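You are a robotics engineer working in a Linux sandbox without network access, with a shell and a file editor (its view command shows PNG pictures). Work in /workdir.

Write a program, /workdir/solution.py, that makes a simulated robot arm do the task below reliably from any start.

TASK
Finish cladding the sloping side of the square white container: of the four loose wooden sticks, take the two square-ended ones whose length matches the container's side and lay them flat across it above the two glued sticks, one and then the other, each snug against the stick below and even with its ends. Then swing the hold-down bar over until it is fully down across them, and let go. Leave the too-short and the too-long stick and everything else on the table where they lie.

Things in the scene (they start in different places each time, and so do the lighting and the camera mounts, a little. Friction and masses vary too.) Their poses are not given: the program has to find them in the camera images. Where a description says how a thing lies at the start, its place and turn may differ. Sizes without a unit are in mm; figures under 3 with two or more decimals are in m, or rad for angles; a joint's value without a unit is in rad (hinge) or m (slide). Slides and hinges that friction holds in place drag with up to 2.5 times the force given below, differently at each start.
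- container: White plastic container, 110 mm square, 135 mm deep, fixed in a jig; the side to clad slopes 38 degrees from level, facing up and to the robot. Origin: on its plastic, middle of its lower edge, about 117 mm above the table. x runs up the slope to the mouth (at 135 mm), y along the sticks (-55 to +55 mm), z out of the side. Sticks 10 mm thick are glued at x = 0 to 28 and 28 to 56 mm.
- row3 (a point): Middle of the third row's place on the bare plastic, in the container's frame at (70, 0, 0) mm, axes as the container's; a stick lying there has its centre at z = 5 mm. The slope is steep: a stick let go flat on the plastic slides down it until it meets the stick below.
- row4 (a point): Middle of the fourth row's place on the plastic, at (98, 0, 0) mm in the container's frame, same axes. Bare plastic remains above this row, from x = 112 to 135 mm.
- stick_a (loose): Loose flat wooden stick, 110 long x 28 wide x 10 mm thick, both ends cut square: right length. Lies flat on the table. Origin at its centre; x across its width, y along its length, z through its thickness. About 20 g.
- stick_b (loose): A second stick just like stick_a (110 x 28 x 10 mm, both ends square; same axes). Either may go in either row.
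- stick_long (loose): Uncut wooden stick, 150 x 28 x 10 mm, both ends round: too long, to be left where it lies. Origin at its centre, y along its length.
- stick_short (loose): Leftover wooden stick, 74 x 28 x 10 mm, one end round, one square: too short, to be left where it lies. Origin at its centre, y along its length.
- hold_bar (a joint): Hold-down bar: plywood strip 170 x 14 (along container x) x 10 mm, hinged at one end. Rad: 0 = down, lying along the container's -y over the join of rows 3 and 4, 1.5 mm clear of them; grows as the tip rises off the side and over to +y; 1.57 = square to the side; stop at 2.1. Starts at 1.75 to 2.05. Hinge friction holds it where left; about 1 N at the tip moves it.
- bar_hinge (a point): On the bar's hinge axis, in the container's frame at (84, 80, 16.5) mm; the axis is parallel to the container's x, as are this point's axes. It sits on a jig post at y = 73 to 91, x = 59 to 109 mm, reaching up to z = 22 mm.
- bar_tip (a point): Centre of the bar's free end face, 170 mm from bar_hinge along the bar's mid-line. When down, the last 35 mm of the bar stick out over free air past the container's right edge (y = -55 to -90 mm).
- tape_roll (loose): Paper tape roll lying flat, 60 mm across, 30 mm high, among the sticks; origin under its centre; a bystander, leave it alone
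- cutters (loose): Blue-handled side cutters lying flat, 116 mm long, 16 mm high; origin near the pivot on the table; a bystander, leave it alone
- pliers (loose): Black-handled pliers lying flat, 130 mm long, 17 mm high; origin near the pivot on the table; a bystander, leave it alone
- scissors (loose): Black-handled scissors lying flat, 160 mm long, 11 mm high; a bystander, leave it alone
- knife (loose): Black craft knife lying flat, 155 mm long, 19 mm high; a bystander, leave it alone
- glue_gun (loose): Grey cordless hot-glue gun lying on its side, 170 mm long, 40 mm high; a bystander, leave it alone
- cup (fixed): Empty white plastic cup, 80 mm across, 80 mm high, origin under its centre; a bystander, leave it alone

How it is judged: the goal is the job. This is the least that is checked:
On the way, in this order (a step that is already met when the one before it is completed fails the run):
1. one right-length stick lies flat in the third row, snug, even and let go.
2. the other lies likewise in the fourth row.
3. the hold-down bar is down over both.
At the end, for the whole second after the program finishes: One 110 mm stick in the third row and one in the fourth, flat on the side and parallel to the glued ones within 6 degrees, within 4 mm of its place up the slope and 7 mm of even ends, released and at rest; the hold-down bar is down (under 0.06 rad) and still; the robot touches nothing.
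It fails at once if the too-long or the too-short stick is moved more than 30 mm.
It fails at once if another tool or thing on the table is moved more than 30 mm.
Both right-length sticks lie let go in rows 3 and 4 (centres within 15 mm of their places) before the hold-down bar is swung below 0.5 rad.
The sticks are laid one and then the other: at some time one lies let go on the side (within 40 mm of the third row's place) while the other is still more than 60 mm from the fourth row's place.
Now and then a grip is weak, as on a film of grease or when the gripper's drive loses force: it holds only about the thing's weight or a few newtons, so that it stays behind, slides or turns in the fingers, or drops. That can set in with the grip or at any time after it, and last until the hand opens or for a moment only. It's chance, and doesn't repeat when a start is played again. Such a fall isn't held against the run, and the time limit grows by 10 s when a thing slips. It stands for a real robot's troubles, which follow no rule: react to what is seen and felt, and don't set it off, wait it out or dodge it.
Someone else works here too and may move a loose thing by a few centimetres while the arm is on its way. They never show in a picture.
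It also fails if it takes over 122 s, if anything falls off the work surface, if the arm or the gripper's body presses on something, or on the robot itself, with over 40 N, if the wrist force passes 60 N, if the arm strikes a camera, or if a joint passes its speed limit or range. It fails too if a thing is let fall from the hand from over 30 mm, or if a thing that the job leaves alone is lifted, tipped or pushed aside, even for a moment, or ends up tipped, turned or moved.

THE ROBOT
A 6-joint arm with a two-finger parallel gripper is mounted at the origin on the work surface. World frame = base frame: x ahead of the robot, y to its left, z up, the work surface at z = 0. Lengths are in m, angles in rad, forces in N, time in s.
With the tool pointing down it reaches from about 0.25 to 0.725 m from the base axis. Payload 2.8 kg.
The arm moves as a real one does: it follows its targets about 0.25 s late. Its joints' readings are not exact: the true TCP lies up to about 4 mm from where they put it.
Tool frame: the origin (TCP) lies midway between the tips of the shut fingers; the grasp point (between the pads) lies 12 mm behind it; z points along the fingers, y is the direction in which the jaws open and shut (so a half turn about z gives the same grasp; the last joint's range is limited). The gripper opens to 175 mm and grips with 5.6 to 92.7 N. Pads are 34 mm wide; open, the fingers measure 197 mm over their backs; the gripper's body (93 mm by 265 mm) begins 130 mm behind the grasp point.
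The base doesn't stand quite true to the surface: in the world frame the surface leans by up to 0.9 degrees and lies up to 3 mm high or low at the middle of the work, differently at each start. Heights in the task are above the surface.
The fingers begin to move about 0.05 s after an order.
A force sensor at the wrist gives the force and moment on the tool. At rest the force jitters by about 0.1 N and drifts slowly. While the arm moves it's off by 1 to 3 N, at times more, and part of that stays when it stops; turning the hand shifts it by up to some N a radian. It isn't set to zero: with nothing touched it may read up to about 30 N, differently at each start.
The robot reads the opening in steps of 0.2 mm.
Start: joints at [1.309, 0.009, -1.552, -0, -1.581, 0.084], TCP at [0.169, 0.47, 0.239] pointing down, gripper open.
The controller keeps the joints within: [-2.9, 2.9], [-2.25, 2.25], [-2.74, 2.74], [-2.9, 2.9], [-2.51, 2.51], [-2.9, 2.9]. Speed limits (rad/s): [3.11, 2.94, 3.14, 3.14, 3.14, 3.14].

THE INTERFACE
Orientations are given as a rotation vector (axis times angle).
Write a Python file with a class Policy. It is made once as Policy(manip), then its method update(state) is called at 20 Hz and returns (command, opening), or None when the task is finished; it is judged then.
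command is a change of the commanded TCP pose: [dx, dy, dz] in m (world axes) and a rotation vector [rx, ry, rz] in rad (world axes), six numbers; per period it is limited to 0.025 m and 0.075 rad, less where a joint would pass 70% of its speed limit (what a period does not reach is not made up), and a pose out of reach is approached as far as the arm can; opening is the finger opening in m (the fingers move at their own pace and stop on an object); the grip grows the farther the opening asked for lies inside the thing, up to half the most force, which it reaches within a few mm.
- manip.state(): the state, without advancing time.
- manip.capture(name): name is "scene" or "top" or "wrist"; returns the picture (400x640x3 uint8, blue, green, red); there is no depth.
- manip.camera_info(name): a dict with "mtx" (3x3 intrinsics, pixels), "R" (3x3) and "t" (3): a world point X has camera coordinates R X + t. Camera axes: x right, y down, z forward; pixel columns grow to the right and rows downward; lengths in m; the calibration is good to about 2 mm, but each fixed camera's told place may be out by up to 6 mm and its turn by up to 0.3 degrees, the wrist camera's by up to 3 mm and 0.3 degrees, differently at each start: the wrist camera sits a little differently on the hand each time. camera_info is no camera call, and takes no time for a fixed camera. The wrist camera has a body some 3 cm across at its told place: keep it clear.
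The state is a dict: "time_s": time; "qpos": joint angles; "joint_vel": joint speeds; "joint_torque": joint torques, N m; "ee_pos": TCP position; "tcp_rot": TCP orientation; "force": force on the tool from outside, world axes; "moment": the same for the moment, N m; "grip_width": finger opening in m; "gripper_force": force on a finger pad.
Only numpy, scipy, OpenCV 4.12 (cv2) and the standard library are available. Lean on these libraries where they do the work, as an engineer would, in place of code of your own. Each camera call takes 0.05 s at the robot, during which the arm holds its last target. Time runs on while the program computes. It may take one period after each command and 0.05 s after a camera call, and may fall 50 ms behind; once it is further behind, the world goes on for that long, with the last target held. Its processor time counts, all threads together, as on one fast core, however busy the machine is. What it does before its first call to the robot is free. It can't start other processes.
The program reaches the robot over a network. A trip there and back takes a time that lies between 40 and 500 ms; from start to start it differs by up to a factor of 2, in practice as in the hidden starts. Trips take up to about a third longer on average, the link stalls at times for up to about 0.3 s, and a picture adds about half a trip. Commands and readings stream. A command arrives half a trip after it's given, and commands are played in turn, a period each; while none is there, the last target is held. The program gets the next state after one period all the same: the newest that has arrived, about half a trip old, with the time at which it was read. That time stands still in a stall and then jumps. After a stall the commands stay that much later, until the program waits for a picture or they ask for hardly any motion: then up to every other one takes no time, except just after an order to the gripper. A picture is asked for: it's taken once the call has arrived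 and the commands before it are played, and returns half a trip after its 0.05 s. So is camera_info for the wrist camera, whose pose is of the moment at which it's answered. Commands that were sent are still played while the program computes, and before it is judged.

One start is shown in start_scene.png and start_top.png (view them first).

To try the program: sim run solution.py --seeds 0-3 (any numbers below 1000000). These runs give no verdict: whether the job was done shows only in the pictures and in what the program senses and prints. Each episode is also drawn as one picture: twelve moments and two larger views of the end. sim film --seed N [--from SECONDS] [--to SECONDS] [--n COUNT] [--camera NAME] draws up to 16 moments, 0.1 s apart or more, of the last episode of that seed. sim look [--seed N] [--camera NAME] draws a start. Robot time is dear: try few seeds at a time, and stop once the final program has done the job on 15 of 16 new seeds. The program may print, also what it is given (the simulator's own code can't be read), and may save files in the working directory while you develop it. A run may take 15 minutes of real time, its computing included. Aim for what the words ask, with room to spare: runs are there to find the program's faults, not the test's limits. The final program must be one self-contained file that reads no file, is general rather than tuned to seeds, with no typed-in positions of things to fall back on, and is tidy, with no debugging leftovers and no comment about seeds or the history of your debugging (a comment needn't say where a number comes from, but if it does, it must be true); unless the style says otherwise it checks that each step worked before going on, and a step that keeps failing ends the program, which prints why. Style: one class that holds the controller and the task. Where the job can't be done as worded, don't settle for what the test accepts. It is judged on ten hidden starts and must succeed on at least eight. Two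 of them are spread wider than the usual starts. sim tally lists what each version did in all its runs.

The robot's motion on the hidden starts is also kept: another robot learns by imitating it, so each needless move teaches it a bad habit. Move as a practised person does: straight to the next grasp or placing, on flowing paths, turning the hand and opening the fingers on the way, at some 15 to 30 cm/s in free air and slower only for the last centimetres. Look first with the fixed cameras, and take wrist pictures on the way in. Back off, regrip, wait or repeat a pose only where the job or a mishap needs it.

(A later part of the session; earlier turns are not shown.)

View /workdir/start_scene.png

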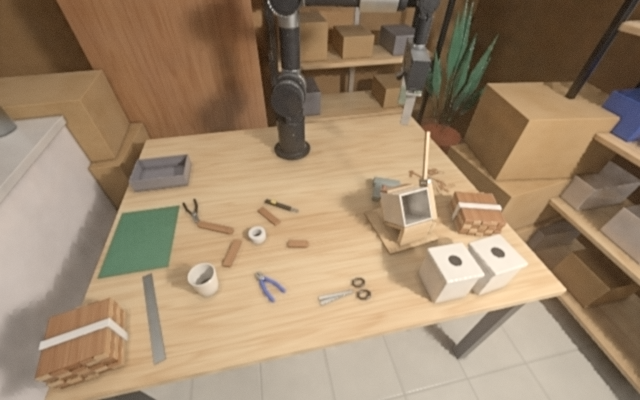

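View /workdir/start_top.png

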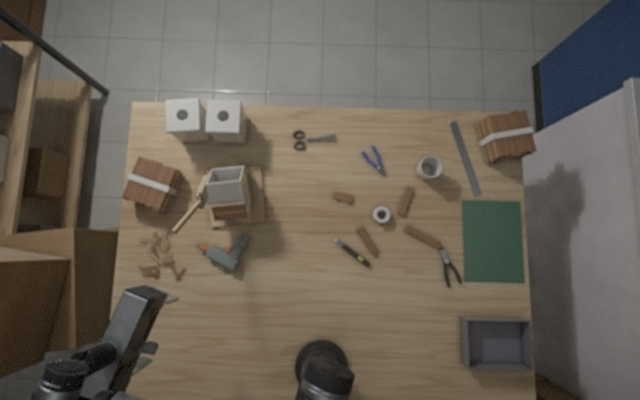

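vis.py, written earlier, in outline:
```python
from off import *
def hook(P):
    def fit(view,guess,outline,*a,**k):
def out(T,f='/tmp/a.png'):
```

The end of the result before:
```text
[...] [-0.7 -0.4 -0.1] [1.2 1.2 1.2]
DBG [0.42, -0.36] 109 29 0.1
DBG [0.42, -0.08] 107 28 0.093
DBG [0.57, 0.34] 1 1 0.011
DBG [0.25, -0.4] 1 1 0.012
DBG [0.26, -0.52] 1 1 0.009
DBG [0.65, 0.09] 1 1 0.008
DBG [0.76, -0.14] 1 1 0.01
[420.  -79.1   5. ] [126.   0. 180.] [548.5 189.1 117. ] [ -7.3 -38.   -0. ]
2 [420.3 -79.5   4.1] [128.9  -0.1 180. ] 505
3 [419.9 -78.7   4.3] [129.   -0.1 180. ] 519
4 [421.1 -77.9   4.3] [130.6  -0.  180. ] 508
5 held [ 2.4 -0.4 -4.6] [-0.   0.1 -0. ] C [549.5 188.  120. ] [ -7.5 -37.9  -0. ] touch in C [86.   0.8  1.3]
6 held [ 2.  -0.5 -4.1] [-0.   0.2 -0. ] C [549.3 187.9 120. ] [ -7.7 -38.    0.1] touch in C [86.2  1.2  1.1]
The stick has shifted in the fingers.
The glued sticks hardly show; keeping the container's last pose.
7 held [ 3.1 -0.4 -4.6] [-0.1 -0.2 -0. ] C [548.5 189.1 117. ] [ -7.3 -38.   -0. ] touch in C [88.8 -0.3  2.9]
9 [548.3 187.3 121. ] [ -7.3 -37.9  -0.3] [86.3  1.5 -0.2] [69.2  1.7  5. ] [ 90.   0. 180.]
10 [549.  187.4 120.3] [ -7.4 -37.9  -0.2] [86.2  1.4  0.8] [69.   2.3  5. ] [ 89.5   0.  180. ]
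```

```bash
cd /workdir; sed -i '/#DBG/d' solution.py; cat > devtail.py <<'E'

import pickle as _pk, os as _os, time as _tm
np.set_printoptions(suppress=True,linewidth=200,precision=1)
_B=Policy
def _s(T): return 'None' if T is None else f"{T[:3,3]*1e3}{Rotation.from_matrix(T[:3,:3]).as_euler('ZYX',True)}"
class Policy(_B):
    def __init__(s,m):
        s.LOG=[];s.V=[];s.ID=f"{abs(m.state()['force'][0])*1e4:.0f}"; super().__init__(m); print('ID',s.ID); s.F0=s.state['force']; s.weak=False
    def T(s): return '%.1f'%s.state['time_s']
    def update(s,st):
        r=super().update(st); s.LOG.append((st,s.pose,s.opening))
        w=s.held is not None and st['gripper_force']<20 and s.opening<.02
        if w!=s.weak and len(s.LOG)>3 and w==(s.held is not None and s.LOG[-3][0]['gripper_force']<20 and s.LOG[-3][2]<.02): s.weak=w; print(s.T(),'weak' if w else 'weak over',round(st['gripper_force'],1))
        if r is None: s.dump()
        return r
    def dump(s): _pk.dump((s.LOG,s.V,s.mount),open(f'/workdir/e/r{s.ID}.pkl','wb'))
    def make_view(s,im,K,E):
        s.V.append(dict(im=im,K=K,E=E,st=s.state,C=s.container,held=s.held,t=s.state['time_s'])); s.dump(); return super().make_view(im,K,E)
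    def fit(s,*a,**k):
        r=super().fit(*a,**k); s.seen=np.round(r[1],1); return r
    def wrist_view(s):
        v=yield from super().wrist_view(); s.V[-1]['hidden']=v['hidden']; d=(v['hand'][:3,3]-s.pose[:3,3])*1e3
        if norm(d)>1.5 or norm(d)==0: print(s.T(),'lag at picture',d)
        return v
    def find_container(s,v):
        r=super().find_container(v); print('C0',_s(r)); return r
    def measure_table_stick(s,v,g):
        r=super().measure_table_stick(v,g); print(s.T(),'stick',_s(r),s.seen,'moved',None if r is None else (r-g)[:2,3]*1e3); return r
    def plan_grasp(s,st,c):
        r=super().plan_grasp(st,c); G=inv(st)@r[0]
        if abs(G[0,3])>1e-4 or G[2,2]<.9999 or r[1]<.04: print('  grasp',_s(G),r[1])
        return r
    def measure_held(s,v):
        r=super().measure_held(v); print(s.T(),'held',_s(r),s.seen); return r
    def measure_container(s,v,x):
        r=super().measure_container(v,x); print('  dC',_s(inv(s.container)@r),s.seen); return r
    def measure_laid(s,v,x):
        r=super().measure_laid(v,x); print(s.T(),'laid',_s(r),s.seen); return r
    def touch(s,*a):
        r=yield from super().touch(*a); print(s.T(),'touch',r,(inv(s.container)@s.measured())[:3,3]*1e3); return r
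E
cat > go.sh <<'E'
cat solution.py devtail.py > dev.py; sim run dev.py --seeds $1
E
sh go.sh 0-2
```

```text
seed 0: ran (43.16 s, 1.77 s of it while the program computed)
  peaks (forces smoothed over 0.04 s; joint_speed as a share of its limit): {'wrist_N': 31.62, 'joint_speed': 0.46}
  printed:
    ID 41626
    C0 [481.3 100.7 117. ][ -0.1 -38.    0. ]
      grasp [ 0.  -0.  -1.5][180.   0.   8.] 0.042
    5.0 stick [534.8 -86.5   6.8][176.9  -0.  180. ] [1. 1. 1. 1.] moved [-6.6 -4. ]
      grasp [ 0.  -0.  -1.5][180.   0.   8.] 0.042
    6.8 weak 0.0
    The stick slipped out of the fingers.
    The stick is not where it should be; looking for it.
    7.1 weak over 8.8
      grasp [ 0.   0.  -1.5][180.   0.   8.] 0.042
    9.9 stick [533.2 -80.6   7. ][  -2.9   -0.  -180. ] [1.  1.  1.  0.9] moved [-0.1  1. ]
      grasp [ 0.   0.  -1.5][0. 0. 8.] 0.042
    The stick is not where it should be; looking for it.
      grasp [-27.5   0.   -3.9][ 0. 24.  0.] 0.042
    15.1 stick [532.3 -72.6   7.7][ -2.8  -0.  180. ] [1. 1. 1. 1.] moved [-1.2  0.4]
      grasp [-27.5   0.   -3.9][-0. 24. -0.] 0.042
    The stick slipped out of the fingers.
    19.3 weak 0.0
    19.5 weak over 0.0
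    20.7 lag at picture [0. 0. 0.]
    The glued sticks hardly show; keeping the container's last pose.
      dC [-0.  0. -0.][ 0.  0. -0.] [1.  0.  0.  0.6]
    20.7 laid None [0. 0.]
    The stick is not where it should be; looking for it.
      grasp [15.5  0.  -0.5][180.  12.   0.] 0.042
    26.6 stick None [0. 0. 0. 0.] moved None
    28.3 stick None [0.1 0.  0.1 0. ] moved None
    The stick is not where it should be; looking for it.
      grasp [-12.   0.   2.][-0.  0.  0.] 0.042
    34.1 stick None [0.1 0.1 0.  1. ] moved None
    35.8 stick [451.4   2.8  13.4][ 60.5  -0.  180. ] [0.9 1.  0.9 0.9] moved [-10.5   4.5]
    The hand met something; backing off.
    The stick is not where it should be; looking for it.
    Giving up: no stick came to lie in its row in 5 tries
seed 1: ran (44.52 s, 0.61 s of it while the program computed)
  peaks (forces smoothed over 0.04 s; joint_speed as a share of its limit): {'wrist_N': 9.26, 'joint_speed': 0.26}
  printed:
    ID 12385
    C0 [551.8 293.8 117. ][ 10.8 -38.    0. ]
    5.8 stick [ 524.2 -376.3    4.9][119.3  -0.  180. ] [1. 1. 1. 1.] moved [  1.7 -12.7]
    9.5 weak 6.8
    12.4 held [ 0.3 -0.4 -2.1][ 0.  -0.2 -0. ] [1.  1.  0.3 0.6]
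    The glued sticks hardly show; keeping the container's last pose.
      dC [0. 0. 0.][0. 0. 0.] [0.9 0.  0.  0.4]
    13.7 weak over 6.7
    The glued sticks hardly show; keeping the container's last pose.
      dC [0. 0. 0.][0. 0. 0.] [0.9 0.1 0.  0.6]
    15.3 laid [69.4 -4.6  5. ][ 91.8   0.  180. ] [1. 1. 1.]
    The stick lies -1 mm up and -5 mm along; moving it.
    The glued sticks hardly show; keeping the container's last pose.
      dC [0. 0. 0.][0. 0. 0.] [0.9 0.1 0.  0.6]
    19.0 laid [69.5 -0.1  5. ][ 91.9   0.  180. ] [1.  0.7 1. ]
    22.8 stick [495.4 -45.4   3.7][164.2   0.  180. ] [1. 1. 1. 1.] moved [  1.8 -13.3]
    28.6 held [ 0.2 -0.6 -2.3][ 0.  -0.3 -0. ] [0.9 1.  0.3 0.6]
    The glued sticks hardly show; keeping the container's last pose.
      dC [0. 0. 0.][0. 0. 0.] [0.9 0.  0.  0. ]
    The glued sticks hardly show; keeping the container's last pose.
      dC [0. 0. 0.][0. 0. 0.] [0.6 0.1 0.  1. ]
    31.5 laid [96.7 -4.2  5. ][ 92.5   0.  180. ] [1. 1. 1.]
    The stick lies -1 mm up and -4 mm along; moving it.
    The glued sticks hardly show; keeping the container's last pose.
      dC [0. 0. 0.][0. 0. 0.] [0.7 0.  0.  1. ]
    35.2 laid [96.9 -0.2  5. ][ 92.4   0.  180. ] [1. 1. 1.]
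    42.0 touch True [ 84.3 -52.9  18. ]
    Both sticks are laid and the bar is down.
seed 2: ran (35.61 s, 0.51 s of it while the program computed)
  peaks (forces smoothed over 0.04 s; joint_speed as a share of its limit): {'wrist_N': 20.84, 'joint_speed': 0.3}; upsets: ['stick_a was moved 19 mm at 4.9 s']
  printed:
    ID 3102
    C0 [482.6 243.3 117. ][-11.1 -38.    0. ]
    5.9 stick [ 535.  -336.9   -2.9][ 66.5  -0.2 180. ] [1.  1.  1.  0.6] moved [-9.3 -6.1]
    11.7 held [ 1.2 -0.3 -2.8][ 0.  -0.4 -0. ] [0.9 0.9 0.3 0.6]
      dC [-4.7 -4.8  4.5][-0.4 -0.  -0.1] [1.  0.4 0.9 0.3]
      dC [ 0.6 -0.9  2. ][-0.1 -0.  -0. ] [1.  0.4 0.9 0.6]
    14.7 laid [69.4  0.4  5. ][ 89.8   0.  180. ] [0. 1. 1.]
    18.5 stick [ 654.2 -328.2    0.2][ 33.8  -0.1 180. ] [0.9 1.  1.  1. ] moved [  7.9 -14.9]
    24.1 held [ 0.7 -0.5 -0.8][0.  0.5 0. ] [0.9 1.  0.3 0.6]
      dC [-0.6  0.6 -2.1][-0.  0.  0.] [1. 1. 1. 0.]
      dC [ 0.7 -0.5  1. ][-0.1 -0.   0. ] [1.  0.9 0.9 1. ]
    27.2 laid [97.3 -0.6  5. ][ 90.1   0.  180. ] [1.  0.6 1. ]
    33.0 touch True [ 84.2 -53.   21. ]
    The hand met something; backing off.
    Both sticks are laid and the bar is down.
seed 0 drawn, picture: /workdir/pics/film_17_0.png
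seed 1 drawn, picture: /workdir/pics/film_17_1.png
seed 2 drawn, picture: /workdir/pics/film_17_2.png
3 run
```

View /workdir/pics/film_17_0.png

```bash
cd /workdir; cat > rp.py <<'E'
from vis import *
import sys
def load(ID):
    LOG,V,mount=pickle.load(open(f'e/r{ID}.pkl','rb')); return LOG,V,mount
def pol(V,mount,i):
    v=V[i]; P=Policy(M({'state':v['st']})); P.mount=mount; P.container=v['C']; P.held=v['held']
    view=P.make_view(v['im'],v['K'],v['E']); view['hand']=P.measured()
    if 'hidden' in v: view['hidden']=v['hidden'].copy()
    return P,view
if __name__=='__main__':
  LOG,V,mount=load(sys.argv[1]); T=[]
  for i,v in enumerate(V):
    im=v['im'].copy(); cv2.putText(im,f"{i} t={v['t']:.1f}",(5,20),0,.6,(0,255,0),2)
    if 'hidden' in v: im[cv2.Canny(v['hidden']*255,50,50)>0]=(255,0,0)
    T.append(im)
  out(T[int(sys.argv[3]) if len(sys.argv)>3 else 0:][:12],sys.argv[2])
E
python3 rp.py 41626 /tmp/a.png 2; python3 rp.py 12385 /tmp/b.png 2
```

View /tmp/a.png

View /tmp/b.png

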